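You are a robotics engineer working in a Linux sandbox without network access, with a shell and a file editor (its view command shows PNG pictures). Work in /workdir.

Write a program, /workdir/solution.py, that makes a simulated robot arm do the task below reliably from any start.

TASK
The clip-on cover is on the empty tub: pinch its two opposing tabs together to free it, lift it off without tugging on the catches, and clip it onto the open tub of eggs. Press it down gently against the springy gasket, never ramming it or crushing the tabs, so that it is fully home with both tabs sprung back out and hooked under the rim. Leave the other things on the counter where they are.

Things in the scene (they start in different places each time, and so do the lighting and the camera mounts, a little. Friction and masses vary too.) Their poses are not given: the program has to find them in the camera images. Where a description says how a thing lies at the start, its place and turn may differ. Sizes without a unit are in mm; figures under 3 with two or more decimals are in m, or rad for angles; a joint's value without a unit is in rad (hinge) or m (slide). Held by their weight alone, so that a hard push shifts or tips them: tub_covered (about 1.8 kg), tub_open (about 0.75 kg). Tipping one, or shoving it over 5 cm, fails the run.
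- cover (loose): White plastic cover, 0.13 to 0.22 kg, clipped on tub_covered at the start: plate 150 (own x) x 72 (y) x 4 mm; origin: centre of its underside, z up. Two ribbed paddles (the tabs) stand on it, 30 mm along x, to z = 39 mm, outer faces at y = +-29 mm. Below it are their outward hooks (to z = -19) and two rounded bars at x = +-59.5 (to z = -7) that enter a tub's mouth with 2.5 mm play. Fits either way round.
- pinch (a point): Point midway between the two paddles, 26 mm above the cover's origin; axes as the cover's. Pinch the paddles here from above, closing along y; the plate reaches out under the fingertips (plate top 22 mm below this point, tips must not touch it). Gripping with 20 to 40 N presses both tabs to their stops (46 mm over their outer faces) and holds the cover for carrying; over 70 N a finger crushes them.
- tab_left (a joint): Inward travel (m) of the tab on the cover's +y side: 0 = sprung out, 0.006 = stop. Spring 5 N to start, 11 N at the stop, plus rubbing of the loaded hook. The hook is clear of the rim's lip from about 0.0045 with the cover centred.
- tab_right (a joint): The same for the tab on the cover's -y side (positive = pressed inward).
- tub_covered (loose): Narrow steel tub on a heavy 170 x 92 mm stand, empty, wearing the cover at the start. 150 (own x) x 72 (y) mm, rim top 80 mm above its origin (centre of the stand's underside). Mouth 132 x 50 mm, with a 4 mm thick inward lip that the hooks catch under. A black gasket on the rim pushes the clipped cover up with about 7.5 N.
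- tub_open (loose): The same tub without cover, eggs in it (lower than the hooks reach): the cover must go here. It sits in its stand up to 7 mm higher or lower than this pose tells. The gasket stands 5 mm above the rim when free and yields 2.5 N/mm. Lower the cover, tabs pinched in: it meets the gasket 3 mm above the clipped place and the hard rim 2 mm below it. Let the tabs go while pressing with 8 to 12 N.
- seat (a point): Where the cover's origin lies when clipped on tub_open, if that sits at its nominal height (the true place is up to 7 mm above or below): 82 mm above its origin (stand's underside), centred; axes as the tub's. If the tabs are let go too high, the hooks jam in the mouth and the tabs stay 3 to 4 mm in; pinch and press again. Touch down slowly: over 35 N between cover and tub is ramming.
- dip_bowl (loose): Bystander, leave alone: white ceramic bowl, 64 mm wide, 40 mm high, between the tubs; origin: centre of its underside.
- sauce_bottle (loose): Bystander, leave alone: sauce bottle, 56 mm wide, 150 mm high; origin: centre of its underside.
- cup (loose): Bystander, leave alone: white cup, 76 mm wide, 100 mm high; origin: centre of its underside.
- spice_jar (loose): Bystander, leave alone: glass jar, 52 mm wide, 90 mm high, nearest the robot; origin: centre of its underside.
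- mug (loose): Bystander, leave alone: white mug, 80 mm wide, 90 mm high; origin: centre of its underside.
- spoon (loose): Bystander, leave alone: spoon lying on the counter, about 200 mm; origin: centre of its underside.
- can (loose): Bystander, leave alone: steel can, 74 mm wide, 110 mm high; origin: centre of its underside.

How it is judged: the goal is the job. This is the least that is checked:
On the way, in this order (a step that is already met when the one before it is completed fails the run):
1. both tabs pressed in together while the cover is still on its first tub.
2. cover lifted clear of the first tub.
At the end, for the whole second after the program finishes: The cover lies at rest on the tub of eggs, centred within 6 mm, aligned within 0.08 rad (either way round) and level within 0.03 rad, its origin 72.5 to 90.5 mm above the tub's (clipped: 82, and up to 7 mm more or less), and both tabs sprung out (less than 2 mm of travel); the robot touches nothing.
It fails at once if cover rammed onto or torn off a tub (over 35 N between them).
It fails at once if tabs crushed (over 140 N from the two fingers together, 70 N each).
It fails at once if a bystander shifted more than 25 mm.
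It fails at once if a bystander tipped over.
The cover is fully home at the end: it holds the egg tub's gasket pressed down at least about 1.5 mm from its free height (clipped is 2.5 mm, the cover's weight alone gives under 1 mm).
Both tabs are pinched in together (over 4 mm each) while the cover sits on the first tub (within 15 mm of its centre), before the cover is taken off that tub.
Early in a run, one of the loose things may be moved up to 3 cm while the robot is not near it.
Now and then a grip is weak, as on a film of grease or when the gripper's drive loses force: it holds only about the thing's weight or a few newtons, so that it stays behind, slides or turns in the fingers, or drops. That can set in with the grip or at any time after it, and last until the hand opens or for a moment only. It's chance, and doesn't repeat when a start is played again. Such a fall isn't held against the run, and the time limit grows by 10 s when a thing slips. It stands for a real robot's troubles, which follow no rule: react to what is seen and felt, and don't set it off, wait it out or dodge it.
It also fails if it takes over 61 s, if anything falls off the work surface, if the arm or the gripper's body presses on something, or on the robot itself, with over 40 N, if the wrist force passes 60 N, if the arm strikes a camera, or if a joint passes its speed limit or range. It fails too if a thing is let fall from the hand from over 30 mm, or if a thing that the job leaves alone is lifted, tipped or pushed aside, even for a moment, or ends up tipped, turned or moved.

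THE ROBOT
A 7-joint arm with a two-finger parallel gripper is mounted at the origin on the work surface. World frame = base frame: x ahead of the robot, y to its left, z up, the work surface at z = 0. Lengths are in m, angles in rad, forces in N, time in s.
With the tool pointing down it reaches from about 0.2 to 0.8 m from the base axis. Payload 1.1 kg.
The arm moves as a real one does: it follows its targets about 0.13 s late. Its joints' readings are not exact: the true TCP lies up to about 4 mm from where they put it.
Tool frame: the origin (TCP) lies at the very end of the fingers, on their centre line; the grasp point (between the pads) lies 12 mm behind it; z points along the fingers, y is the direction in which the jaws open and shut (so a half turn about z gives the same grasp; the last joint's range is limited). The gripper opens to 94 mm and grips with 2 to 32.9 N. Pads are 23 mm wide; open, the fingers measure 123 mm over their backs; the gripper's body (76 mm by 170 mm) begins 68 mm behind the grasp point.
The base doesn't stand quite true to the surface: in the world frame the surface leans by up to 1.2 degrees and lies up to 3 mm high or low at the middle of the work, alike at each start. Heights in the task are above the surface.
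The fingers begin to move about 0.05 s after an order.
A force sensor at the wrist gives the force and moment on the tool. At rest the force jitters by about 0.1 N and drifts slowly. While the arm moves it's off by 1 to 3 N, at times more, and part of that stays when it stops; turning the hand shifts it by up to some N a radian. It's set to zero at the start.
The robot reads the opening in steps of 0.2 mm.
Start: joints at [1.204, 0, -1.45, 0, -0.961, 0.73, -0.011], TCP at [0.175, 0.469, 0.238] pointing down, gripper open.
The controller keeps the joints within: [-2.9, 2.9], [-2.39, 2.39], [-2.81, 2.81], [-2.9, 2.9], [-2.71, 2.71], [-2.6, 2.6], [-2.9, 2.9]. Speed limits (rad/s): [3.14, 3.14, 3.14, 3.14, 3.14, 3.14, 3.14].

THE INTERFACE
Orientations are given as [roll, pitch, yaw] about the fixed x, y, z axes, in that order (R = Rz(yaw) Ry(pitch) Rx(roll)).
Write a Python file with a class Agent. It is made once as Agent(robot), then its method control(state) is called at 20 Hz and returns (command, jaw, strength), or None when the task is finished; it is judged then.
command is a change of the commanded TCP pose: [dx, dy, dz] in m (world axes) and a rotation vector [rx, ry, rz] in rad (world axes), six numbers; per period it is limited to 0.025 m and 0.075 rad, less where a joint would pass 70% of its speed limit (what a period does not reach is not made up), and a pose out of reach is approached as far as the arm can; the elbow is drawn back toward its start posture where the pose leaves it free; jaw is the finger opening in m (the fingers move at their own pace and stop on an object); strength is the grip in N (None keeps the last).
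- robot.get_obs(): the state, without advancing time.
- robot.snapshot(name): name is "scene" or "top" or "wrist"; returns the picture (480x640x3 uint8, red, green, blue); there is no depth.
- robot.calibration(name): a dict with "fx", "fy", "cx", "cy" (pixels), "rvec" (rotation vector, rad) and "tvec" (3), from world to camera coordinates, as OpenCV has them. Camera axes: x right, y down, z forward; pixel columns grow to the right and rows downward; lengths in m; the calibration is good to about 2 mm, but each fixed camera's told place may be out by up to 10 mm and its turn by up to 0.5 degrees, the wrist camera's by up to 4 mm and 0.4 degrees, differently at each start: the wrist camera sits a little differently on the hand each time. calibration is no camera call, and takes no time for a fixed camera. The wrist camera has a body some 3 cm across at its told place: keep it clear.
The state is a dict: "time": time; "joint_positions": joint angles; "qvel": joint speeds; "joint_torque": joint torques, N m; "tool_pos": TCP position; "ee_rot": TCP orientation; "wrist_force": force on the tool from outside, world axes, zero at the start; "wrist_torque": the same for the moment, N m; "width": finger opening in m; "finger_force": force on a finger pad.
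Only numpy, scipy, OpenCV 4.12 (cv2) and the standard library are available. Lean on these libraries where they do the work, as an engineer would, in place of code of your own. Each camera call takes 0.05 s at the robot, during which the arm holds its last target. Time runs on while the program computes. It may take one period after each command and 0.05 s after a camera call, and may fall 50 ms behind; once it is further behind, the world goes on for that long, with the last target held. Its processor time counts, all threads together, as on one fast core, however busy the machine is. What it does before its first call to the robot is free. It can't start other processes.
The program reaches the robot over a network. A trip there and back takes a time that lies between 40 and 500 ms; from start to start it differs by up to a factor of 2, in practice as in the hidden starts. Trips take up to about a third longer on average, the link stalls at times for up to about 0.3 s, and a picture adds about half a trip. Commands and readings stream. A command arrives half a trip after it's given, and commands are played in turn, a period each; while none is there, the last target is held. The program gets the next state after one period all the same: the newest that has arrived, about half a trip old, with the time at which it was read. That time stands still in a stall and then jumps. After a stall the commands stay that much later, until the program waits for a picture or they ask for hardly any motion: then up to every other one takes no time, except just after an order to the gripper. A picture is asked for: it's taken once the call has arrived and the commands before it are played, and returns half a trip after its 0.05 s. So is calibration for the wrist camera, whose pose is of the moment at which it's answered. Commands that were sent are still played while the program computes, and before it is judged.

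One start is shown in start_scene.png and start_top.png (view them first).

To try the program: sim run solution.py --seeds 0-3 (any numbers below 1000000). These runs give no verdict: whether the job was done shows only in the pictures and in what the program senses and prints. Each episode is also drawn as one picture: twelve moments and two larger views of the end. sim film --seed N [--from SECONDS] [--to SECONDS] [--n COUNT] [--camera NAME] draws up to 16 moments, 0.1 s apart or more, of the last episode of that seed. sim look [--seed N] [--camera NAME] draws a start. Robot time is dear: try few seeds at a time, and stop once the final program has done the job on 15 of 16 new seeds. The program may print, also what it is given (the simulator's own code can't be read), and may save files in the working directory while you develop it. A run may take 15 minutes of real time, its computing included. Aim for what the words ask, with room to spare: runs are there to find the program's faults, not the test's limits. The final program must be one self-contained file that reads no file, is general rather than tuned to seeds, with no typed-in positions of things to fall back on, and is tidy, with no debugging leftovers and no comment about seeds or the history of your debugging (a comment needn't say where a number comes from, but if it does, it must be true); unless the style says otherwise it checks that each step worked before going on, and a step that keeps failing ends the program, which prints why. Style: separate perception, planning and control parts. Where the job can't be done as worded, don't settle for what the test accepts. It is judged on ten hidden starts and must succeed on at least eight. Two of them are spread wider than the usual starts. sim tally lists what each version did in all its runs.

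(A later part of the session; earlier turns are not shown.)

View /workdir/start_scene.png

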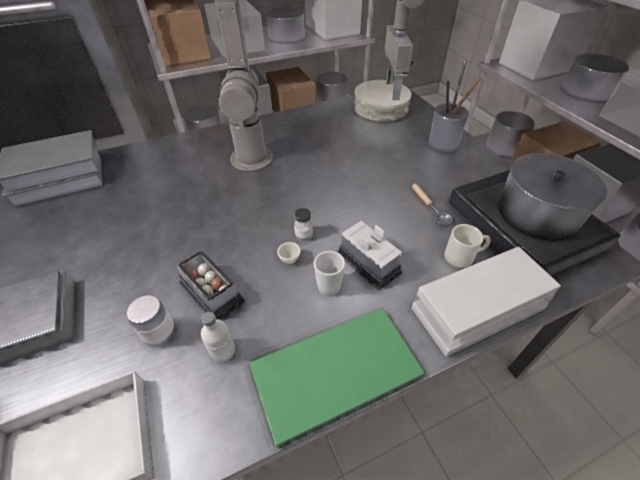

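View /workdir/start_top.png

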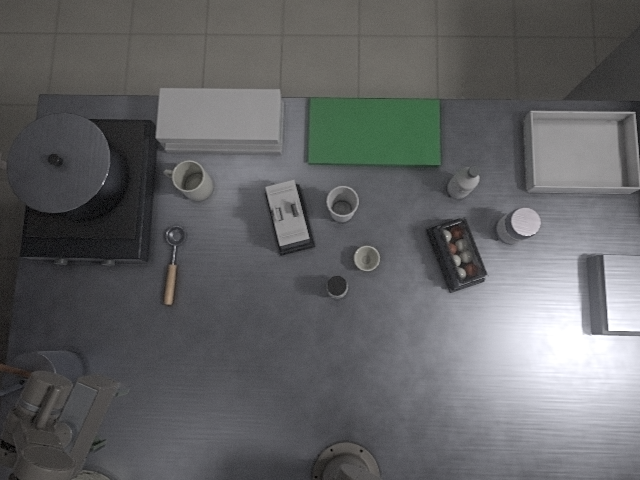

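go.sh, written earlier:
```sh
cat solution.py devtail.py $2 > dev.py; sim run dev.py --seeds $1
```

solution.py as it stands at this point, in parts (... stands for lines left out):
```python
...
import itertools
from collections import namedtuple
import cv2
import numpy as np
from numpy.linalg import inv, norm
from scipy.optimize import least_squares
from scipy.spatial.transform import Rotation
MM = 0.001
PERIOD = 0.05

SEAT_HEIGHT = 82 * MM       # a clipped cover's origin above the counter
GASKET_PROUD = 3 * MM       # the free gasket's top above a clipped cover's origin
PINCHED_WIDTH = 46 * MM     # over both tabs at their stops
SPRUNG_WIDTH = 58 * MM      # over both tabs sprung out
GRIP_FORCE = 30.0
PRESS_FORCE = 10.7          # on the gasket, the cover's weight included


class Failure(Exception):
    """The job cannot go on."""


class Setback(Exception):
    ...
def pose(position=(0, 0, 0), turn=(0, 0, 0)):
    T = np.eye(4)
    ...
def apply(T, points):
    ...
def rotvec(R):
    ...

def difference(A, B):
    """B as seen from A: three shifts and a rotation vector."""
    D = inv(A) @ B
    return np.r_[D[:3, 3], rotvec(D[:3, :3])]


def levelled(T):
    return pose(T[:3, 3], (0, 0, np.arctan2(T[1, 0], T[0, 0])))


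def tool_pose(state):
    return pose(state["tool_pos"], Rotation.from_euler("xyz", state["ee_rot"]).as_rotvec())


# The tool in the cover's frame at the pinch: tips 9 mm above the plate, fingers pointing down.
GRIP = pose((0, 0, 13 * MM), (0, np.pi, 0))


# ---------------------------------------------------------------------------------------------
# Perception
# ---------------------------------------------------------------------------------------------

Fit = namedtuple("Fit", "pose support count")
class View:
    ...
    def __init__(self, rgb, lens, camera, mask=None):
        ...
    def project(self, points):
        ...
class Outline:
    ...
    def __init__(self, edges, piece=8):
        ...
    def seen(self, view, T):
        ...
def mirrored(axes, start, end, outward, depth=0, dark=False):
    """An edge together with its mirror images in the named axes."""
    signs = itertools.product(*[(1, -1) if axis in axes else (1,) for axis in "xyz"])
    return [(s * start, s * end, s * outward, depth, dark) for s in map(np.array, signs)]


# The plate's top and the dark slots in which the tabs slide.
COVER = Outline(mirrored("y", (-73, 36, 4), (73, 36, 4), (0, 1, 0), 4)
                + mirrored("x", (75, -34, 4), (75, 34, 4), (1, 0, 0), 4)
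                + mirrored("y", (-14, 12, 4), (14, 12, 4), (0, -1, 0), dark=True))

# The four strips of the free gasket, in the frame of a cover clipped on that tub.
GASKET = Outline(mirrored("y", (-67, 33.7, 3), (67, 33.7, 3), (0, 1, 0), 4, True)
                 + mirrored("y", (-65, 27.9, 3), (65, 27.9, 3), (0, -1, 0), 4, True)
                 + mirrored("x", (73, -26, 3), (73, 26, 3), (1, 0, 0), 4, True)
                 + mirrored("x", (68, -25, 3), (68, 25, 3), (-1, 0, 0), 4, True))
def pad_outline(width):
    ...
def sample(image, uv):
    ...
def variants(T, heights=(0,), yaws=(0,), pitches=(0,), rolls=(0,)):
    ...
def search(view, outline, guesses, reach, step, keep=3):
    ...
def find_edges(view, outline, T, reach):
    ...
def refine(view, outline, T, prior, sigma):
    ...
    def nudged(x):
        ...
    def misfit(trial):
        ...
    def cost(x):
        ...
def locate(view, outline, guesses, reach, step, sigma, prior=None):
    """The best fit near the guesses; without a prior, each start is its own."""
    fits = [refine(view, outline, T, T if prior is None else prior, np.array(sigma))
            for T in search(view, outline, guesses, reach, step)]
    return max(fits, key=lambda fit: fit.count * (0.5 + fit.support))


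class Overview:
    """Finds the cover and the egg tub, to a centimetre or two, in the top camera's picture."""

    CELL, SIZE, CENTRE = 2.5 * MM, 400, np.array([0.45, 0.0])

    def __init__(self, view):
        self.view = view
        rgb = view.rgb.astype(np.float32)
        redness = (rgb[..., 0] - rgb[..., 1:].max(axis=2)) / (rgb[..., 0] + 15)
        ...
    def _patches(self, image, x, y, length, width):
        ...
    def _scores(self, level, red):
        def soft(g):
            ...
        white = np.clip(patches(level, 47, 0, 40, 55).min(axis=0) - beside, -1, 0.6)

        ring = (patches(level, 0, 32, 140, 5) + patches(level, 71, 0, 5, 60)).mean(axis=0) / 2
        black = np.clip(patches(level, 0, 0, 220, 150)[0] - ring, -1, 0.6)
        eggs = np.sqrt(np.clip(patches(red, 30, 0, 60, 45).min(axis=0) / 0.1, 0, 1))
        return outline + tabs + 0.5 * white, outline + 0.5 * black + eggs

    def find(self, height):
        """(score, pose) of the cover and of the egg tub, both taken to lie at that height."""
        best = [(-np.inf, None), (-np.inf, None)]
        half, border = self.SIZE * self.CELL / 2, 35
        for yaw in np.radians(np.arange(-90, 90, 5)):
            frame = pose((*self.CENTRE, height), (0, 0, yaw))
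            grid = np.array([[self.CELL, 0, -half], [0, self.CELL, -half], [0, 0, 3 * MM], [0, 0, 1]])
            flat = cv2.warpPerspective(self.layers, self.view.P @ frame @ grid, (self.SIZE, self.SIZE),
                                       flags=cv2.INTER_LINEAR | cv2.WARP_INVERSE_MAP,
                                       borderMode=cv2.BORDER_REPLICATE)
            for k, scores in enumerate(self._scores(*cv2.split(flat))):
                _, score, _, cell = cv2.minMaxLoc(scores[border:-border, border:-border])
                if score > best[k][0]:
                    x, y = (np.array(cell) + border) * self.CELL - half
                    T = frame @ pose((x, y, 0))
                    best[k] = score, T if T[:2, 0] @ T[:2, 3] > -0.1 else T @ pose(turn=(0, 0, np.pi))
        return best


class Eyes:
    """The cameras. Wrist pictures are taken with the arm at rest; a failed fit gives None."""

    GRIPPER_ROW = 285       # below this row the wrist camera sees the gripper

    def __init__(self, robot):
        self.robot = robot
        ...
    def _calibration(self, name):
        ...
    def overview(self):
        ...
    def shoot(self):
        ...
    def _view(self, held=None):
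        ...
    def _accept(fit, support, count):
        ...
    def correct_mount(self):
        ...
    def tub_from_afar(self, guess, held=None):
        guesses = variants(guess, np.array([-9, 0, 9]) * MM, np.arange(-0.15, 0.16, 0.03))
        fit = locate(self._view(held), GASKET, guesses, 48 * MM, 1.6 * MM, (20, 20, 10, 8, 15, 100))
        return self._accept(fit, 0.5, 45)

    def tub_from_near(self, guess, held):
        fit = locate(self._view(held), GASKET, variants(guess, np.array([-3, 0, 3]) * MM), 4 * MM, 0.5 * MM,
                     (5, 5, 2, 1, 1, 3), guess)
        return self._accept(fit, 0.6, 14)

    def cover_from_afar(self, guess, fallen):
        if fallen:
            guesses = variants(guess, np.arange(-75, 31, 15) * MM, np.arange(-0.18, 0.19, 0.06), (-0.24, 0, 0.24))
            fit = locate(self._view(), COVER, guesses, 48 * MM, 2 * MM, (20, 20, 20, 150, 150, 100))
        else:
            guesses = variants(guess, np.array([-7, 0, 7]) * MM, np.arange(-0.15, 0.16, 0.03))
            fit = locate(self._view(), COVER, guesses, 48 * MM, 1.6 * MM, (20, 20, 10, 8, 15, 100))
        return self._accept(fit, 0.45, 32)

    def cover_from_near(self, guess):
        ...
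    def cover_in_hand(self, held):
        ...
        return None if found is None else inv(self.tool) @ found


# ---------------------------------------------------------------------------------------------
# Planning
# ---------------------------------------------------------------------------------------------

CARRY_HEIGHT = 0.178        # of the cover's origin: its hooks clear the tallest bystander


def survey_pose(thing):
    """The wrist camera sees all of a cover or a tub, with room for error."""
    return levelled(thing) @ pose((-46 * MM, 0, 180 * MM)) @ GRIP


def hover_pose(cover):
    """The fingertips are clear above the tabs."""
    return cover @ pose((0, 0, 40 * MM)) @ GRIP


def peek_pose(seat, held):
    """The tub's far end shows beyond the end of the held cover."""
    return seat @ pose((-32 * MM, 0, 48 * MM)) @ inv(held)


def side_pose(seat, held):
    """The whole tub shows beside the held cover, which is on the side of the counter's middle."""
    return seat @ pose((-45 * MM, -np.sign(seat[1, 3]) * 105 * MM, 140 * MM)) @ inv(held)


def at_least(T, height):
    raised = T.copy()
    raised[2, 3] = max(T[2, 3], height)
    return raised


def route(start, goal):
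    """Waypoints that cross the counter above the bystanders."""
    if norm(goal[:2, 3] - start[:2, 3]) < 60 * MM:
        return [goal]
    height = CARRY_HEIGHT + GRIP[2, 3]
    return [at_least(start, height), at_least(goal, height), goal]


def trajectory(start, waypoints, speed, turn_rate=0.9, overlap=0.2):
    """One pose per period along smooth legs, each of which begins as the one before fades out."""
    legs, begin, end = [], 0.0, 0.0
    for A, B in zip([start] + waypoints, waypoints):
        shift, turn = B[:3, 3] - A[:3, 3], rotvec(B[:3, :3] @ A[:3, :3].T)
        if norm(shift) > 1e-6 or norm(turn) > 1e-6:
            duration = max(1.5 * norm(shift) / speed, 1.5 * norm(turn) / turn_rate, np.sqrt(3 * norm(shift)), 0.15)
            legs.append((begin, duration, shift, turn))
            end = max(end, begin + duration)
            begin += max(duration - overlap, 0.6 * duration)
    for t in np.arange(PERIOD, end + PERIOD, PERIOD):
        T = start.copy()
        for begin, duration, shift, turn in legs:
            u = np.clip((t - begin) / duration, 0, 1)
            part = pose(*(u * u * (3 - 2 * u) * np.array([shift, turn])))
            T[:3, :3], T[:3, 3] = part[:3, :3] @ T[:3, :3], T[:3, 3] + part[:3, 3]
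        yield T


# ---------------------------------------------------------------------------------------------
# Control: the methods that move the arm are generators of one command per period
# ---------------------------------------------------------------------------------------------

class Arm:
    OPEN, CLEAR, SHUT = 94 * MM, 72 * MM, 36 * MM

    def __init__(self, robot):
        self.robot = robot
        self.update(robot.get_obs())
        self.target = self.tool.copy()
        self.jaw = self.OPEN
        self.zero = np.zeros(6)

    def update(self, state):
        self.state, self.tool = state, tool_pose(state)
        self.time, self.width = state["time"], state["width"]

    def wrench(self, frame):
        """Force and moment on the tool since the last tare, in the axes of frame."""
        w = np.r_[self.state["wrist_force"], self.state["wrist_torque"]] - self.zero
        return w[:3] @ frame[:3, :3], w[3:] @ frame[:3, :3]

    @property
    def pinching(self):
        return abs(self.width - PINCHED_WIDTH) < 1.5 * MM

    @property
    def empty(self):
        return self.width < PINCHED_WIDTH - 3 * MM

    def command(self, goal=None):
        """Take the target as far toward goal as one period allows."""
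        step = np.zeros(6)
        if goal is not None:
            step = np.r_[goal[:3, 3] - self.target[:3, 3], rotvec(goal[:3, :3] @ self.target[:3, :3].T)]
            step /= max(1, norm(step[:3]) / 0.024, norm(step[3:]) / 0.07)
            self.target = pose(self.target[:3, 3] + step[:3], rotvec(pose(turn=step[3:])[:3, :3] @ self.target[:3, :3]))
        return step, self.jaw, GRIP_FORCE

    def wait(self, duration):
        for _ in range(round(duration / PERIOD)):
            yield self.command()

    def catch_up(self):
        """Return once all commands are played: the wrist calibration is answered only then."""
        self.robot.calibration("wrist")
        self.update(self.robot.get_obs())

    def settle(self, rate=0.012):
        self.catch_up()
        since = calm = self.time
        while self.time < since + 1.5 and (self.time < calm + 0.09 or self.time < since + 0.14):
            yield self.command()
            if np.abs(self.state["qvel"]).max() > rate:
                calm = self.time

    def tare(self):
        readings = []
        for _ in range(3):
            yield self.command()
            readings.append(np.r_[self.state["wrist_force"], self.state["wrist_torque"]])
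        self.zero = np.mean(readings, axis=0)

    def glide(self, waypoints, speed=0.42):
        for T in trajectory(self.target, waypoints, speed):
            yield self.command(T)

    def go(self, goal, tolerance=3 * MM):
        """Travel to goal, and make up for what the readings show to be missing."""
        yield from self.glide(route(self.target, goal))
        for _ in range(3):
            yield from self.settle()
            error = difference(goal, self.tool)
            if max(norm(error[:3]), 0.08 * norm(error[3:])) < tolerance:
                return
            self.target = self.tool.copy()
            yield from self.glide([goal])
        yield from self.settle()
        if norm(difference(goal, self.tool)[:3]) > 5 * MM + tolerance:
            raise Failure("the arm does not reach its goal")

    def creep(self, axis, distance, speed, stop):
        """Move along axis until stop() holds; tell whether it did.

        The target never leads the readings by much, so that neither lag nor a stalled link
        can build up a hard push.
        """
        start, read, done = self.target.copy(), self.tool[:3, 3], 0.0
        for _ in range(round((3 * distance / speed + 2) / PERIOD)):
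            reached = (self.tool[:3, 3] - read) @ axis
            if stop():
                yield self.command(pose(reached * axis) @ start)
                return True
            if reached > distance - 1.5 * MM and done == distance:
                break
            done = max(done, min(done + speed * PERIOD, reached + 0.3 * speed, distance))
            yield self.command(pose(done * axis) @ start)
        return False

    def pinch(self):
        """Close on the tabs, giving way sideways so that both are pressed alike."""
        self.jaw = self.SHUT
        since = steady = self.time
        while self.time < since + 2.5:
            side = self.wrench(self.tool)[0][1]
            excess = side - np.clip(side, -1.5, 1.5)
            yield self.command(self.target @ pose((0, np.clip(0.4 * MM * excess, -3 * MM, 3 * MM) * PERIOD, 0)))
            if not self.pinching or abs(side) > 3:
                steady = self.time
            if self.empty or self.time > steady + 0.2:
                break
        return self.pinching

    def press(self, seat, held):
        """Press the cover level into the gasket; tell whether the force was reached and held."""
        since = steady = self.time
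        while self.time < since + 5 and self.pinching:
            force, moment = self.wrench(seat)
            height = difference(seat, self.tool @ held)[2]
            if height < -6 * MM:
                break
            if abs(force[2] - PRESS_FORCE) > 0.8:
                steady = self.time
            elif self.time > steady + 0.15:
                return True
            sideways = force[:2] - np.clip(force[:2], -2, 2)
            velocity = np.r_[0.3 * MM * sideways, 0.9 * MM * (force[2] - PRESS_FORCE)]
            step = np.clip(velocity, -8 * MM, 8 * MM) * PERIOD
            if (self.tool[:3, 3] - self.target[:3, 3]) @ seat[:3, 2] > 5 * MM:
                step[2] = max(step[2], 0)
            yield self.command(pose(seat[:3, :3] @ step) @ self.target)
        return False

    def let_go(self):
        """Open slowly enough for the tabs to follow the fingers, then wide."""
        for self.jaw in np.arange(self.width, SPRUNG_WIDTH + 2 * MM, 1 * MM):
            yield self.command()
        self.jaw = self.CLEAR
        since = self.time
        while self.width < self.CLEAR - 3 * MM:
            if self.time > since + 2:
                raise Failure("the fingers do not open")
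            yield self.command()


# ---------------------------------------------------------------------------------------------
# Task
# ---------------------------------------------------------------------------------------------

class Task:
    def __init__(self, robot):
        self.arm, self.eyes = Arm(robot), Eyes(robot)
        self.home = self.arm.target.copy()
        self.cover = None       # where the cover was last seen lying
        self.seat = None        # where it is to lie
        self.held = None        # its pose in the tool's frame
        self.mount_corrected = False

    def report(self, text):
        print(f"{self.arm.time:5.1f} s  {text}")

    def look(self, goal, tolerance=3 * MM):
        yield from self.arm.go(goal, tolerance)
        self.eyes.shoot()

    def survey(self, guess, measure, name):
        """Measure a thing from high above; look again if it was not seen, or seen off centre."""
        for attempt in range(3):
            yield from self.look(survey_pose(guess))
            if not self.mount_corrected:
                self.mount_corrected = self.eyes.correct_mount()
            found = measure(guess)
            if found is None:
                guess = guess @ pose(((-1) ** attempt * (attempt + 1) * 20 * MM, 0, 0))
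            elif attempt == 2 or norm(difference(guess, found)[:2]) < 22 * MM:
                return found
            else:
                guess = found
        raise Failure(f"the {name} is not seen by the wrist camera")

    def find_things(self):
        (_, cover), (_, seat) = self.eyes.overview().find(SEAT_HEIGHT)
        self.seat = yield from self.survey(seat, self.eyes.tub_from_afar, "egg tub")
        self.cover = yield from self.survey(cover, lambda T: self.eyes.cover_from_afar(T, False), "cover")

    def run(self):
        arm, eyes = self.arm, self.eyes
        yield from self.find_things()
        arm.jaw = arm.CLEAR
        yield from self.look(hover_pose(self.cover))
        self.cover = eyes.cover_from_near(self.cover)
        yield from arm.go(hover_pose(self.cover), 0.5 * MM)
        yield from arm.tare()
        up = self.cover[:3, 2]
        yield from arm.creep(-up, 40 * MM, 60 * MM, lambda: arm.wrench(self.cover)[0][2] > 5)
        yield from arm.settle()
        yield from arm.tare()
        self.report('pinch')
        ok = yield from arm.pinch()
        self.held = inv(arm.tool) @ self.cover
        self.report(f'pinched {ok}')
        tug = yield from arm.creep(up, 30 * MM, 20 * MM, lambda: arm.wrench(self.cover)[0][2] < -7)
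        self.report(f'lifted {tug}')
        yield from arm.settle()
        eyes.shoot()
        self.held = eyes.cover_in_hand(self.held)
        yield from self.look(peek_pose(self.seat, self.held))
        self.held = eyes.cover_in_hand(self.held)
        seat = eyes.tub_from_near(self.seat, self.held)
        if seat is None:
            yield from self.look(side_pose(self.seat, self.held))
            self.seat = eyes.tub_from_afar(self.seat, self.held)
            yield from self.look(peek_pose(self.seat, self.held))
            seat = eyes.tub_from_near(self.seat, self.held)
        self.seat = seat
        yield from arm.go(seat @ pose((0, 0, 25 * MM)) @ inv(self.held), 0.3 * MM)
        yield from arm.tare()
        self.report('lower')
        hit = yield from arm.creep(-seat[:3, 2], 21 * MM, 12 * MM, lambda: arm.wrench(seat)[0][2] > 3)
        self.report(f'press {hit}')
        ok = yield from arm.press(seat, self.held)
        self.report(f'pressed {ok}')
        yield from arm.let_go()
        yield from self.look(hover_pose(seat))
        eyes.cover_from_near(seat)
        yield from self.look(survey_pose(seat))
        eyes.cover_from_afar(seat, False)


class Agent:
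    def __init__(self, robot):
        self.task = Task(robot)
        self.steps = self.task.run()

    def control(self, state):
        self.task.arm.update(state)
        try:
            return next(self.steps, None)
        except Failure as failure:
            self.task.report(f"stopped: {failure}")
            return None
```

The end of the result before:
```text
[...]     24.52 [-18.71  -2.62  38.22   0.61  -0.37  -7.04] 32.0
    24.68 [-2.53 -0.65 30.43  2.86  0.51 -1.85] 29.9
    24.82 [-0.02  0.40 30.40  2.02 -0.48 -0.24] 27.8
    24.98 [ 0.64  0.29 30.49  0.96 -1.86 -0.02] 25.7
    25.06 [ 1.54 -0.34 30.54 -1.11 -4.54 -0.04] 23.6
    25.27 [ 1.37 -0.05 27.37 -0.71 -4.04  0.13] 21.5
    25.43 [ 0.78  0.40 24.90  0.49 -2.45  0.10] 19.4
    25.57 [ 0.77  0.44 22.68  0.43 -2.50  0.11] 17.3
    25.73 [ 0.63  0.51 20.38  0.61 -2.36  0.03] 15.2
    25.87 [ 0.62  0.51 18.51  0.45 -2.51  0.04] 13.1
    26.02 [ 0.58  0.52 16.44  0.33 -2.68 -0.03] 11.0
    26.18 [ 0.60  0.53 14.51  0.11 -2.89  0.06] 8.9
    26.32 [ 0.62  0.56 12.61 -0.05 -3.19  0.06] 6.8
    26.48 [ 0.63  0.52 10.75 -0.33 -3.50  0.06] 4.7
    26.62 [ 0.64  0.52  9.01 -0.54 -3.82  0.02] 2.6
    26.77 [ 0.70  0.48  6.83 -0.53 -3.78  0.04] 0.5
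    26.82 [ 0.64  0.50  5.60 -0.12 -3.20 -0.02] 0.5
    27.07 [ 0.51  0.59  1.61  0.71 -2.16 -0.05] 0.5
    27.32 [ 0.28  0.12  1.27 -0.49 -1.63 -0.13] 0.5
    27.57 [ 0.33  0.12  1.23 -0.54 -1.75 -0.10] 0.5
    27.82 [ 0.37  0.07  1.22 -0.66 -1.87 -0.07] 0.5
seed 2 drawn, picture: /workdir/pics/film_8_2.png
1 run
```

```bash
cd /workdir; python3 - <<'E'
s=open('solution.py').read()
def rep(a,b,n=1):
    global s
    assert s.count(a)==n,(a,s.count(a)); s=s.replace(a,b)
rep("PRESS_FORCE = 10.7          # on the gasket, the cover's weight included","PRESS_FORCE = 11.2          # on the gasket, the cover's weight included\nCOVER_WEIGHT = 1.7          # middle of its range")
rep("""tips 9 mm above the plate, fingers pointing down.
GRIP = pose((0, 0, 13 * MM)""","""tips 10 mm above the plate, fingers pointing down.
GRIP = pose((0, 0, 14 * MM)""")
rep('''def levelled(T):
    return pose(T[:3, 3], (0, 0, np.arctan2(T[1, 0], T[0, 0])))
''','''def levelled(T, up=(0, 0, 1)):
    """T at the same place and heading, with its z axis along up."""
    side = np.cross(up, T[:3, 0])
    side /= norm(side)
    level = T.copy()
    level[:3, :3] = np.column_stack([np.cross(side, up), side, up])
    return level
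''')
for a,b in (("33.7, 3","33.9, 3"),("27.9, 3","28.1, 3"),("(73, -26, 3), (73, 26, 3)","(73.3, -26, 3), (73.3, 26, 3)"),("(68, -25, 3), (68, 25, 3)","(68.4, -25, 3), (68.4, 25, 3)")): s=s.replace(a,b)
a=s.index("    def find(self, height):"); b=s.index("class Eyes")
s=s[:a]+'''    def find(self, height, centre, radius):
        """Poses of the cover and of the egg tub, taken to lie at that height within that circle."""
        cells = round((radius + 0.1) / self.CELL)
        disc = cv2.circle(np.zeros((2 * cells, 2 * cells), np.uint8), (cells, cells),
                          round(radius / self.CELL), 1, cv2.FILLED)
        half = cells * self.CELL
        grid = np.array([[self.CELL, 0, -half], [0, self.CELL, -half], [0, 0, 3 * MM], [0, 0, 1]])
        best = [(-np.inf, None), (-np.inf, None)]
        for yaw in np.radians(np.arange(-90, 90, 5)):
            frame = pose((*centre, height), (0, 0, yaw))
            flat = cv2.warpPerspective(self.layers, self.view.P @ frame @ grid, disc.shape,
                                       flags=cv2.INTER_LINEAR | cv2.WARP_INVERSE_MAP,
                                       borderMode=cv2.BORDER_REPLICATE)
            for k, scores in enumerate(self._scores(*cv2.split(flat))):
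                _, score, _, cell = cv2.minMaxLoc(scores, disc)
                if score > best[k][0]:
                    best[k] = score, frame @ pose((*(np.array(cell) * self.CELL - half), 0))
        return [T if T[:2, 0] @ T[:2, 3] > -0.15 else T @ pose(turn=(0, 0, np.pi)) for _, T in best]


'''+s[b:]
rep("    CELL, SIZE, CENTRE = 2.5 * MM, 400, np.array([0.45, 0.0])","    CELL = 2.5 * MM")
rep("GASKET, guesses, 48 * MM, 1.6 * MM, (20, 20, 10, 8, 15, 100))","GASKET, guesses, 48 * MM, 1.6 * MM, (20, 20, 10, 2, 2, 100))")
a=s.index("    def cover_from_afar"); b=s.index("# -----",a)
s=s[:a]+'''    def cover_from_afar(self, guess):
        guesses = variants(guess, np.array([-7, 0, 7]) * MM, np.arange(-0.15, 0.16, 0.03))
        fit = locate(self._view(), COVER, guesses, 48 * MM, 1.6 * MM, (20, 20, 10, 8, 15, 100))
        return self._accept(fit, 0.45, 32)

    def cover_astray(self, guess):
        """As cover_from_afar, for a cover that may lie aslant and at any height."""
        view, sigma = self._view(), (20, 20, 20, 100, 150, 100)
        guesses = variants(levelled(guess), np.arange(-45, 46, 15) * MM, np.arange(-0.21, 0.22, 0.07),
                           (-0.24, 0, 0.24))
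        rough = locate(view, COVER, guesses, 48 * MM, 2.4 * MM, sigma).pose
        guesses = variants(rough, np.array([-8, 0, 8]) * MM, (-0.03, 0, 0.03), (-0.1, 0, 0.1), (-0.2, 0, 0.2))
        return self._accept(locate(view, COVER, guesses, 5 * MM, 1 * MM, sigma), 0.45, 32)

    def cover_from_near(self, guess, tilt_doubt=(5, 10)):
        fit = locate(self._view(), COVER, variants(guess, np.array([-3, 0, 3]) * MM), 6 * MM, 0.6 * MM,
                     (5, 5, 3, *tilt_doubt, 20), guess)
        return self._accept(fit, 0.55, 16)

    def cover_in_hand(self, held):
        """The cover's pose in the tool's frame. It can only have slid or turned between the pads."""
        view, expected, free = self._view(), self.tool @ held, (10, 1, 10, 3, 150, 10)
        fit = locate(view, COVER, [expected], 3 * MM, 0.5 * MM, free, expected)
        change = difference(expected, fit.pose)
        if fit.support < 0.7 or fit.count < 17:
            pivot = self.tool @ inv(GRIP) @ pose((0, 0, 26 * MM))
            guesses = [T for turned in variants(pivot, pitches=np.arange(-0.6, 0.61, 0.06))
                       for T in variants(turned, np.arange(-50, -17, 4) * MM)]
            fit = locate(view, COVER, guesses, 9 * MM, 1 * MM, free)
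        elif abs(change[2]) < 2.5 * MM and abs(change[4]) < 0.04:
            # Height and pitch are seen poorly from here: unless they have plainly changed, they stand.
            fit = refine(view, COVER, fit.pose, expected, np.array([3, 1, 0.3, 1, 1, 10]))
        found = self._accept(fit, 0.55, 14)
        return None if found is None else inv(self.tool) @ found


'''+s[b:]
rep('''CARRY_HEIGHT = 0.178 ''','''WORK_AREA = (0.45, 0.0), 0.42   # centre and radius of the circle searched for the tubs
CARRY_HEIGHT = 0.178     ''')
rep('''def at_least(''','''def park_pose(tool):
    """The arm is drawn in, out of the top camera's way."""
    bearing = pose(turn=(0, 0, np.arctan2(tool[1, 3], tool[0, 3])))
    return bearing @ pose((0.27, 0, 0.22)) @ GRIP


def at_least(''')
rep("turn_rate=0.9","turn_rate=0.8")
s=s[:s.index("class Arm:")]+'''class Arm:
    OPEN, CLEAR, SHUT = 94 * MM, 72 * MM, 36 * MM
    SENSOR_SETBACK = 0.18       # from the fingertips back to the wrist sensor

    def __init__(self, robot):
        self.robot = robot
        self.time = -PERIOD
        self.update(robot.get_obs())
        self.target = self.tool.copy()
        self.jaw = self.OPEN
        self.zero = np.zeros(6)

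    def update(self, state):
        self.fresh = state["time"] > self.time
        self.state, self.tool = state, tool_pose(state)
        self.time, self.width = state["time"], state["width"]

    def _reading(self):
        return np.r_[self.state["wrist_force"], self.state["wrist_torque"]]

    def force(self, frame):
        """Force on the tool since the last tare, in the axes of frame."""
        return (self._reading() - self.zero)[:3] @ frame[:3, :3]

    def moment(self, frame):
        """Moment on the tool since the last tare, about the origin of frame and in its axes."""
        force, moment = np.split(self._reading() - self.zero, 2)
        lever = apply(self.tool, np.array([0, 0, -self.SENSOR_SETBACK])) - frame[:3, 3]
        return (moment + np.cross(lever, force)) @ frame[:3, :3]

    @property
    def pinching(self):
        return abs(self.width - PINCHED_WIDTH) < 1.5 * MM

    @property
    def empty(self):
        return self.width < PINCHED_WIDTH - 3 * MM

    def command(self, goal=None):
        """Take the target as far toward goal as one period allows."""
        step = np.zeros(6)
        if goal is not None:
            step = np.r_[goal[:3, 3] - self.target[:3, 3], rotvec(goal[:3, :3] @ self.target[:3, :3].T)]
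            step /= max(1, norm(step[:3]) / 0.024, norm(step[3:]) / 0.07)
            turned = pose(turn=step[3:])[:3, :3] @ self.target[:3, :3]
            self.target = pose(self.target[:3, 3] + step[:3], rotvec(turned))
        return step, self.jaw, GRIP_FORCE

    def settle(self, least=0.14):
        """Wait until all commands are played and the arm is at rest."""
        self.robot.calibration("wrist")     # answered only after the commands before it
        self.update(self.robot.get_obs())
        since = calm = self.time
        while self.time < since + 1.5 and (self.time < calm + 0.09 or self.time < since + least):
            yield self.command()
            if np.abs(self.state["qvel"]).max() > 0.012:
                calm = self.time

    def tare(self):
        readings = []
        for _ in range(3):
            yield self.command()
            readings.append(self._reading())
        self.zero = np.mean(readings, axis=0)

    def glide(self, waypoints, speed=0.4):
        for T in trajectory(self.target, waypoints, speed):
            yield self.command(T)

    def _near(self, goal):
        miss = goal[:3, 3] - self.tool[:3, 3]
        return norm(miss[:2]) < 2.2 * MM and abs(miss[2]) < 5 * MM and norm(difference(goal, self.tool)[3:]) < 0.015

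    def go(self, goal):
        """Travel to goal and come to rest. Only a plain miss is made up for: the joints stick
        a little and work off small errors by themselves."""
        for _ in range(3):
            yield from self.glide(route(self.target, goal))
            yield from self.settle()
            if not self._near(goal):
                yield from self.settle(0.6)
            if self._near(goal):
                return
            self.target = self.tool.copy()
        raise Failure("the arm does not reach its goal")

    def creep(self, axis, distance, speed, stop, steer=False):
        """Move along axis until stop() holds; tell whether it did.

        The target never leads the readings by much, so that neither lag nor a stalled link
        can build up a hard push. With steer, drift off the line is worked off on the way.
        """
        start, done, aside = self.target.copy(), 0.0, np.zeros(3)
        for _ in range(round((3 * distance / speed + 2) / PERIOD)):
            offset = self.tool[:3, 3] - start[:3, 3]
            reached = offset @ axis
            if stop():
                yield self.command(pose(reached * axis + aside) @ start)
                return True
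            if done == distance and reached > distance - 3 * MM:
                return False
            if steer and self.fresh and reached > 10 * MM:
                aside -= 1.5 * PERIOD * (offset - reached * axis)
            done = max(done, min(done + speed * PERIOD, reached + 0.3 * speed + 2 * MM, distance))
            yield self.command(pose(done * axis + aside) @ start)
        return True

    def pinch(self):
        """Close on the tabs, giving way sideways; tell whether both are at their stops."""
        self.jaw = self.SHUT
        since = steady = self.time
        while self.time < since + 2 and self.time < steady + 0.2 and not self.empty:
            side = self.force(self.tool)[1]
            speed = np.clip(0.5 * MM * (side - np.clip(side, -1.5, 1.5)), -3 * MM, 3 * MM)
            yield self.command(self.target @ pose((0, speed * PERIOD * self.fresh, 0)))
            if not self.pinching or abs(side) > 3:
                steady = self.time
        return self.pinching

    def press(self, seat, wanted):
        """Press into the gasket; tell whether the force was reached without the grip yielding."""
        since = steady = self.time
        touched = None
        while self.time < since + 6 and self.pinching:
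            force, height = self.force(seat), (self.tool[:3, 3] - seat[:3, 3]) @ seat[:3, 2]
            if touched is None and force[2] > 1.5:
                touched = height
            if height < GRIP[2, 3] - 7 * MM or (touched is not None and force[2] < 1.2 * (touched - height) / MM - 0.5):
                break
            if abs(force[2] - wanted) > 0.8:
                steady = self.time
            elif self.time > steady + 0.1:
                return True
            velocity = np.r_[0.3 * (force[:2] - np.clip(force[:2], -2, 2)), 1.1 * (force[2] - wanted)]
            step = np.clip(velocity, -8, 8) * MM * PERIOD * self.fresh
            if (self.tool[:3, 3] - self.target[:3, 3]) @ seat[:3, 2] > 5 * MM:
                step[2] = max(step[2], 0)
            yield self.command(pose(seat[:3, :3] @ step) @ self.target)
        lead = (self.tool[:3, 3] - self.target[:3, 3]) @ seat[:3, 2]
        yield self.command(pose(lead * seat[:3, 2]) @ self.target)
        return False

    def let_go(self):
        """Open slowly, then wide. Tell whether both tabs followed the fingers all the way out,
        which a hook that is jammed in the mouth does not allow; None if that was not felt."""
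        self.jaw, since, felt = self.width, self.time, []
        while self.width < self.CLEAR - 3 * MM:
            if self.time > since + 4:
                raise Failure("the fingers do not open")
            self.jaw = self.jaw + 1 * MM if PINCHED_WIDTH - 3 * MM < self.jaw < SPRUNG_WIDTH else self.CLEAR
            yield self.command()
            if SPRUNG_WIDTH - 4.2 * MM < self.width < SPRUNG_WIDTH - 1.5 * MM:
                felt.append(self.state["finger_force"] > 4.5 and abs(self.force(self.tool)[1]) < 4)
        self.jaw = self.CLEAR
        return all(felt) if felt else None


# ---------------------------------------------------------------------------------------------
# Task
# ---------------------------------------------------------------------------------------------

class Task:
    ATTEMPTS = 5

    def __init__(self, robot):
        self.arm, self.eyes = Arm(robot), Eyes(robot)
        self.cover = None       # where the cover was last known to lie
        self.seat = None        # where it is to lie
        self.held = None        # its pose in the tool's frame
        self.up = None          # the counter's normal
        self.undisturbed = True
        self.mount_corrected = False

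    def report(self, text):
        print(f"{self.arm.time:5.1f} s  {text}")

    def run(self):
        yield from self.find_things()
        for _ in range(self.ATTEMPTS):
            try:
                yield from self.pinch()
                if self.in_mouth():
                    yield from self.clip(PRESS_FORCE - COVER_WEIGHT)
                else:
                    yield from self.holding(self.lift())
                    yield from self.holding(self.insert())
                    yield from self.clip(PRESS_FORCE)
                self.report("done: the cover is clipped on the egg tub")
                return
            except Setback as setback:
                self.report(f"setback: {setback}")
                reason = setback
            yield from self.find_cover_again()
        raise Failure(f"no success in {self.ATTEMPTS} attempts; in the last, {reason}")

    # Looking

    def look(self, goal):
        yield from self.arm.go(goal)
        self.eyes.shoot()

    def survey(self, guess, measure, tries=3):
        """Measure a thing from high above; look again if it was not seen, or seen off centre."""
        found = None
        for attempt in range(tries):
            yield from self.look(survey_pose(guess))
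            if not self.mount_corrected:
                self.mount_corrected = self.eyes.correct_mount()
            found = measure(guess)
            if found is None:
                guess = guess @ pose(((-1) ** attempt * (attempt + 1) * 25 * MM, 0, 0))
            elif norm(difference(guess, found)[:2]) < 25 * MM:
                break
            else:
                guess = found
        return found

    def find_things(self):
        for _ in range(2):
            cover, seat = self.eyes.overview().find(SEAT_HEIGHT, *WORK_AREA)
            self.seat = yield from self.survey(seat, self.eyes.tub_from_afar)
            self.cover = yield from self.survey(cover, self.eyes.cover_from_afar)
            if self.seat is not None and self.cover is not None:
                self.report("both tubs found")
                return
            yield from self.arm.go(park_pose(self.arm.tool))
        raise Failure(f"the {'egg tub' if self.seat is None else 'cover'} is not found")

    def find_cover_again(self):
        """Let go, and look where the cover should be, or else all round that place."""
        arm, eyes = self.arm, self.eyes
        self.undisturbed = False
        yield from arm.let_go()
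        yield from arm.glide([at_least(pose(45 * MM * -arm.target[:3, 2]) @ arm.target, 0)])
        place, found = (arm.tool if self.cover is None else self.cover)[:2, 3], None
        if self.cover is not None:
            found = yield from self.survey(self.cover, eyes.cover_astray, tries=1)
        if found is None:
            yield from arm.go(park_pose(arm.tool))
            guess, _ = eyes.overview().find(50 * MM, place, 0.2)
            found = yield from self.survey(guess, eyes.cover_astray)
        if found is None or found[2, 2] < np.cos(0.6):
            raise Failure("the cover is not found lying with its tabs up")
        self.cover = found

    def in_mouth(self):
        """Does the cover lie on the egg tub's gasket, needing only to be pressed?"""
        offset = np.abs(difference(self.seat, self.cover))
        return offset[:2].max() < 5 * MM and offset[2] < 7 * MM and offset[3:5].max() < 0.07

    # Handling

    def holding(self, steps):
        """Play steps for as long as the cover is between the fingers."""
        for command in steps:
            yield command
            if self.arm.empty:
                if norm((self.arm.tool[:2, 3] - self.cover[:2, 3])) > 20 * MM:
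                    over_seat = norm(self.arm.tool[:2, 3] - self.seat[:2, 3]) < 40 * MM
                    self.cover = self.seat if over_seat else None
                raise Setback("the cover slipped out of the fingers")

    def set_down(self, distance):
        """Lower the cover until something bears it."""
        arm = self.arm
        yield from arm.settle()
        yield from arm.tare()
        yield from arm.creep(-self.up, distance, 20 * MM, lambda: arm.force(self.seat)[2] > 2)
        self.cover = arm.tool @ self.held

    def pinch(self):
        arm = self.arm
        arm.jaw = arm.CLEAR
        yield from self.look(hover_pose(self.cover))
        cover = self.eyes.cover_from_near(self.cover, (5, 10) if self.undisturbed else (30, 30))
        if cover is None:
            raise Setback("the cover is not where it was seen")
        self.cover = cover
        if self.up is None:
            self.up = cover[:3, 2] if self.undisturbed else np.array([0.0, 0.0, 1.0])
            self.seat = levelled(self.seat, self.up)
        yield from arm.tare()
        yield from arm.glide([hover_pose(cover)])
        if (yield from arm.creep(-cover[:3, 2], HOVER, 50 * MM, lambda: norm(arm.force(cover)) > 5)):
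            raise Setback("the fingers met something on their way down")
        yield from arm.settle()
        yield from arm.tare()
        self.held = inv(arm.tool) @ cover
        if not (yield from arm.pinch()):
            raise Setback("the tabs did not go in to their stops")
        self.report("tabs pinched")

    def lift(self):
        """Lift until the hooks are clear, and see that the cover has come along unshifted."""
        arm, start = self.arm, self.arm.target.copy()
        snagged = yield from arm.creep(self.up, 26 * MM, 25 * MM,
                                       lambda: arm.force(self.seat)[2] < -7 or not arm.pinching)
        if snagged:
            problem = "a hook caught on lifting" if arm.pinching else "the pinch gave way"
        else:
            yield from arm.settle()
            self.eyes.shoot()
            held = self.eyes.cover_in_hand(self.held)
            if held is not None and not slipped(self.held, held):
                self.held = held
                self.report("cover lifted")
                return
            problem = "the cover slid in the fingers"
        cover = self.cover
        yield from self.set_down(max(0.0, (arm.target[:3, 3] - start[:3, 3]) @ self.up))
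        self.cover = cover
        raise Setback(problem)

    def sight_seat(self):
        """Measure the held cover and the egg tub in one picture; tell whether the grip is still fit."""
        eyes = self.eyes
        for _ in range(3):
            yield from self.look(peek_pose(self.seat, self.held))
            held = eyes.cover_in_hand(self.held)
            if held is None:
                return False
            self.held = held
            seat = eyes.tub_from_near(self.seat, held)
            if seat is not None:
                self.seat = seat
                return self.arm.pinching
            self.report("the egg tub is not where it was seen: looking again")
            yield from self.look(side_pose(self.seat, held))
            seat = eyes.tub_from_afar(self.seat, held)
            if seat is not None:
                self.seat = levelled(seat, self.up)
        self.report("the egg tub is not seen from close by: going by the view from above")
        return self.arm.pinching

    def insert(self):
        """Bring the hooks down through the mouth; if one lands on the lip, shift away and retry."""
        arm, aside, top = self.arm, 0.0, 42 * MM
        for _ in range(3):
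            fit_to_go = yield from self.sight_seat()
            yield from arm.tare()
            seat = self.seat @ pose((0, aside, 0))
            yield from arm.glide([seat @ pose((0, 0, top)) @ inv(self.held)])
            if not fit_to_go:
                yield from self.set_down(top)
                raise Setback("the grip no longer holds the cover fit to be put on")
            stopped = yield from arm.creep(-seat[:3, 2], top - 3 * MM, 15 * MM,
                                           lambda: arm.force(seat)[2] > 3.5 or not arm.pinching, steer=True)
            cover = arm.tool @ self.held
            if not stopped or difference(seat, cover)[2] < 7 * MM:
                return
            if not arm.pinching:
                break
            self.report("the hooks did not enter the mouth")
            aside -= 1.3 * MM * np.sign(arm.moment(cover)[0])
            yield from arm.glide([seat @ pose((0, 0, top)) @ inv(self.held)], speed=0.08)
        yield from self.set_down(max(0.0, difference(self.seat, arm.target @ self.held)[2]))
        raise Setback("the cover would not go into the mouth")

    def clip(self, force):
        """Press, let the tabs go, draw back, and check the result by feel and by sight."""
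        arm = self.arm
        self.cover = self.seat
        if not (yield from arm.press(self.seat, force)):
            raise Setback("the grip gave way under the press")
        self.report(f"pressing with {arm.force(self.seat)[2]:.1f} N")
        sprung = yield from arm.let_go()
        yield from self.look(hover_pose(self.seat))
        cover = self.eyes.cover_from_near(self.seat, (5, 20))
        if not sprung:
            raise Setback("the tabs were not felt to spring out")
        if cover is None or not home(self.seat, cover):
            raise Setback("the cover is not seen to lie home")


class Agent:
    def __init__(self, robot):
        self.task = Task(robot)
        self.steps = self.task.run()

    def control(self, state):
        self.task.arm.update(state)
        try:
            return next(self.steps, None)
        except Failure as failure:
            self.task.report(f"stopped: {failure}")
            return None
'''
rep("at_least(pose(45 * MM * -arm.target[:3, 2]) @ arm.target, 0)","arm.target @ pose((0, 0, -HOVER))")
rep("cover @ pose((0, 0, 40 * MM)) @ GRIP","cover @ pose((0, 0, HOVER)) @ GRIP")
rep('''clear the tallest bystander
''','''clear the tallest bystander
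HOVER = 40 * MM                 # from the pinch up to where the fingertips clear the tabs


def slipped(held, now):
    change = difference(held, now)
    return norm(change[:3]) > 4 * MM or norm(change[3:]) > 0.07


def home(seat, cover):
    offset = np.abs(difference(seat, cover))
    return norm(offset[:2]) < 4.5 * MM and offset[2] < 4 * MM and norm(offset[3:]) < 0.06
''')
open('solution.py','w').write(s)
E
sh go.sh 2-5
```

```text
seed 2: ran (32.52 s, 1.55 s of it while the program computed)
  peaks (forces smoothed over 0.04 s; joint_speed as a share of its limit): {'wrist_N': 9.79, 'joint_speed': 0.37}
  printed:
       mount True [ 2.7 -0.2 -0.2  0.   0.   0.9]
       tub_from_afar OK [ 469.4 -274.7   90.     0.1   -1.3 -408.7] 0.91 84
       cover_from_afar OK [ 475.5  175.6   82.8   -0.7   -0.2 -376.6] 1.00 60
      6.4 s  both tubs found
       cover_from_near OK [ 476.3  175.4   82.4   -0.2   -0.1 -372.8] 0.75 24
     10.0 s  tabs pinched
       cover_in_hand OK [  7.1  -0.2  -1.   -0.  -12.9  -1.3] 0.93 21
     13.6 s  setback: the cover slid in the fingers
       cover_astray OK [ 474.6  174.8   85.    -7.1  -22.3 -376.3] 1.00 60
       cover_from_near OK [ 475.3  175.4   84.1   -9.2   -6.2 -374.9] 0.88 25
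     20.0 s  tabs pinched
       cover_in_hand OK [-1.5  0.1 -1.1  0.3  2.  -0.4] 0.88 19
     21.4 s  cover lifted
       cover_in_hand OK [-1.5  0.3 -1.4  0.3  2.1 -1.7] 1.00 20
       tub_from_near OK [ 469.7 -273.5   91.3   -0.2   -0.1 -408.2] 1.00 20
     29.2 s  pressing with 10.7 N
       cover_from_near OK [ 470.5 -275.1   88.2    0.2  -15.2 -412.2] 0.95 29
     30.9 s  done: the cover is clipped on the egg tub
    log d/r_1015514.pkl
seed 3: ran (22.47 s, 0.91 s of it while the program computed)
  peaks (forces smoothed over 0.04 s; joint_speed as a share of its limit): {'wrist_N': 9.41, 'joint_speed': 0.36}
  printed:
       mount True [-0.1  0.5 -1.9 -0.   0.  -0.5]
       tub_from_afar OK [ 488.2  150.7   86.    -0.3   -0.7 -313.6] 0.75 84
       cover_from_afar OK [ 580.9 -301.1   88.2   -4.2   -1.9   67.8] 1.00 60
      6.3 s  both tubs found
       cover_from_near OK [ 581.6 -300.6   88.2   -3.8    0.1   68.9] 1.00 30
      9.9 s  tabs pinched
       cover_in_hand OK [ 0.  -0.2 -0.9 -0.   1.9 -0.8] 0.88 21
     11.3 s  cover lifted
       cover_in_hand OK [-0.3 -0.2 -1.  -0.   1.9 -0.1] 1.00 22
       tub_from_near OK [ 487.8  151.    86.7   -3.6   -1.3 -311.8] 1.00 20
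     19.3 s  pressing with 10.7 N
       cover_from_near OK [ 489.3  150.9   84.8   -2.1   -2.6 -311.4] 1.00 30
     20.9 s  done: the cover is clipped on the egg tub
    log d/r_890428.pkl
seed 4: ran (54.49 s, 2.1 s of it while the program computed)
  peaks (forces smoothed over 0.04 s; joint_speed as a share of its limit): {'wrist_N': 10.04, 'joint_speed': 0.34}
  printed:
       mount True [-0.6  0.4  2.8 -0.  -0.  -1.5]
       tub_from_afar OK [ 627.  -330.7   92.7   -0.3   -0.3 -296.6] 1.00 84
       tub_from_afar OK [ 626.9 -330.5   92.7   -0.3   -1.3 -296.9] 0.75 84
       cover_from_afar OK [ 561.9  114.8   84.    -1.5  -14.4 -380.7] 1.00 60
      8.0 s  both tubs found
       cover_from_near OK [ 562.2  114.9   83.9   -1.9   -7.7 -379.7] 1.00 30
     11.7 s  tabs pinched
       cover_in_hand OK [-0.1 -0.3 -1.3  0.3  2.1 -0.8] 0.88 20
     13.1 s  cover lifted
       cover_in_hand OK [-0.8 -0.  -1.5  0.3  2.1 -3.9] 1.00 22
       tub_from_near OK [ 627.  -330.    93.3   -2.5   -7.5 -296.5] 1.00 20
     21.1 s  pressing with 10.7 N
       cover_from_near OK [ 633.7 -333.1   91.9   -3.2   -8.1 -294. ] 1.00 34
     22.8 s  setback: the cover is not seen to lie home
       cover_astray OK [ 626.  -331.3   92.5   24.4  -12.2 -294.6] 1.00 60
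       cover_from_near OK [ 632.4 -332.7   92.    -3.6  -12.7 -294.1] 1.00 34
     28.0 s  tabs pinched
       cover_in_hand OK [ 2.3 -0.3 -0.8  0.1  2.1  2.5] 0.86 20
     29.4 s  cover lifted
       cover_in_hand OK [-6.3 -0.1 -0.3 -0.  13.3 -2.5] 0.92 19
       tub_from_near OK [ 626.9 -330.3   93.5   -2.5   -7.4 -295.5] 1.00 26
     36.1 s  pressing with 10.6 N
       cover_from_near OK [ 632.7 -333.4   92.9   -3.6   -3.2 -291.2] 1.00 34
     37.9 s  setback: the cover is not seen to lie home
       cover_astray OK [ 625.8 -331.6   93.1   22.7  -30.8 -290.8] 0.94 58
       cover_from_near OK [ 631.3 -333.    92.5   -3.2   -1.4 -291.1] 1.00 34
     43.2 s  tabs pinched
       cover_in_hand OK [-2.5 -0.3 -1.1  0.1  2.   0.7] 0.88 21
     44.6 s  cover lifted
       cover_in_hand OK [-4.6 -0.3 -1.2  0.1  2.1  0. ] 1.00 21
       tub_from_near OK [ 627.4 -330.3   93.5   -2.5   -7.3 -294.9] 1.00 23
     51.3 s  pressing with 10.7 N
       cover_from_near OK [ 627.4 -330.7   92.8   -2.9    1.2 -295.1] 1.00 30
     52.9 s  done: the cover is clipped on the egg tub
    log d/r_1153111.pkl
seed 5: ran (24.3 s, 1.29 s of it while the program computed)
  peaks (forces smoothed over 0.04 s; joint_speed as a share of its limit): {'wrist_N': 9.35, 'joint_speed': 0.35}
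  printed:
       mount True [-3.2 -0.6  0.7 -0.   0.  -0.2]
       tub_from_afar OK [ 515.4  109.2   91.2    0.5   -0.7 -418.5] 0.75 84
       cover_from_afar OK [ 557.6 -210.    86.6   -1.3   -2.5 -202.7] 1.00 60
      5.9 s  both tubs found
       cover_from_near OK [ 558.2 -208.8   85.8   -0.2   -9.4 -201.5] 0.91 28
      9.6 s  tabs pinched
       cover_in_hand OK [-0.2 -0.1 -1.2  0.1  1.9  1.3] 1.00 22
     11.0 s  cover lifted
       cover_in_hand OK [-0.7 -0.1 -0.7  0.1  1.7 -3.5] 1.00 22
       tub_from_near FAIL [ 515.5  108.8   91.6    1.8   -9.2 -418.6] 0.08 4
     13.2 s  the egg tub is not where it was seen: looking again
       tub_from_afar OK [ 489.3  121.1   88.8    1.3   -9.4 -418.2] 0.98 73
       cover_in_hand OK [-0.7 -0.1 -0.6  0.1  1.5 -4.2] 0.93 21
       tub_from_near OK [ 489.1  122.4   90.8    1.8   -9.3 -418.5] 1.00 20
     21.1 s  pressing with 10.6 N
       cover_from_near OK [ 489.9  122.3   90.2    1.8    1.  -414.5] 1.00 30
     22.8 s  done: the cover is clipped on the egg tub
    log d/r_968381.pkl
seed 2 drawn, picture: /workdir/pics/film_12_2.png
seed 3 drawn, picture: /workdir/pics/film_12_3.png
seed 4 drawn, picture: /workdir/pics/film_12_4.png
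seed 5 drawn, picture: /workdir/pics/film_12_5.png
4 run
```

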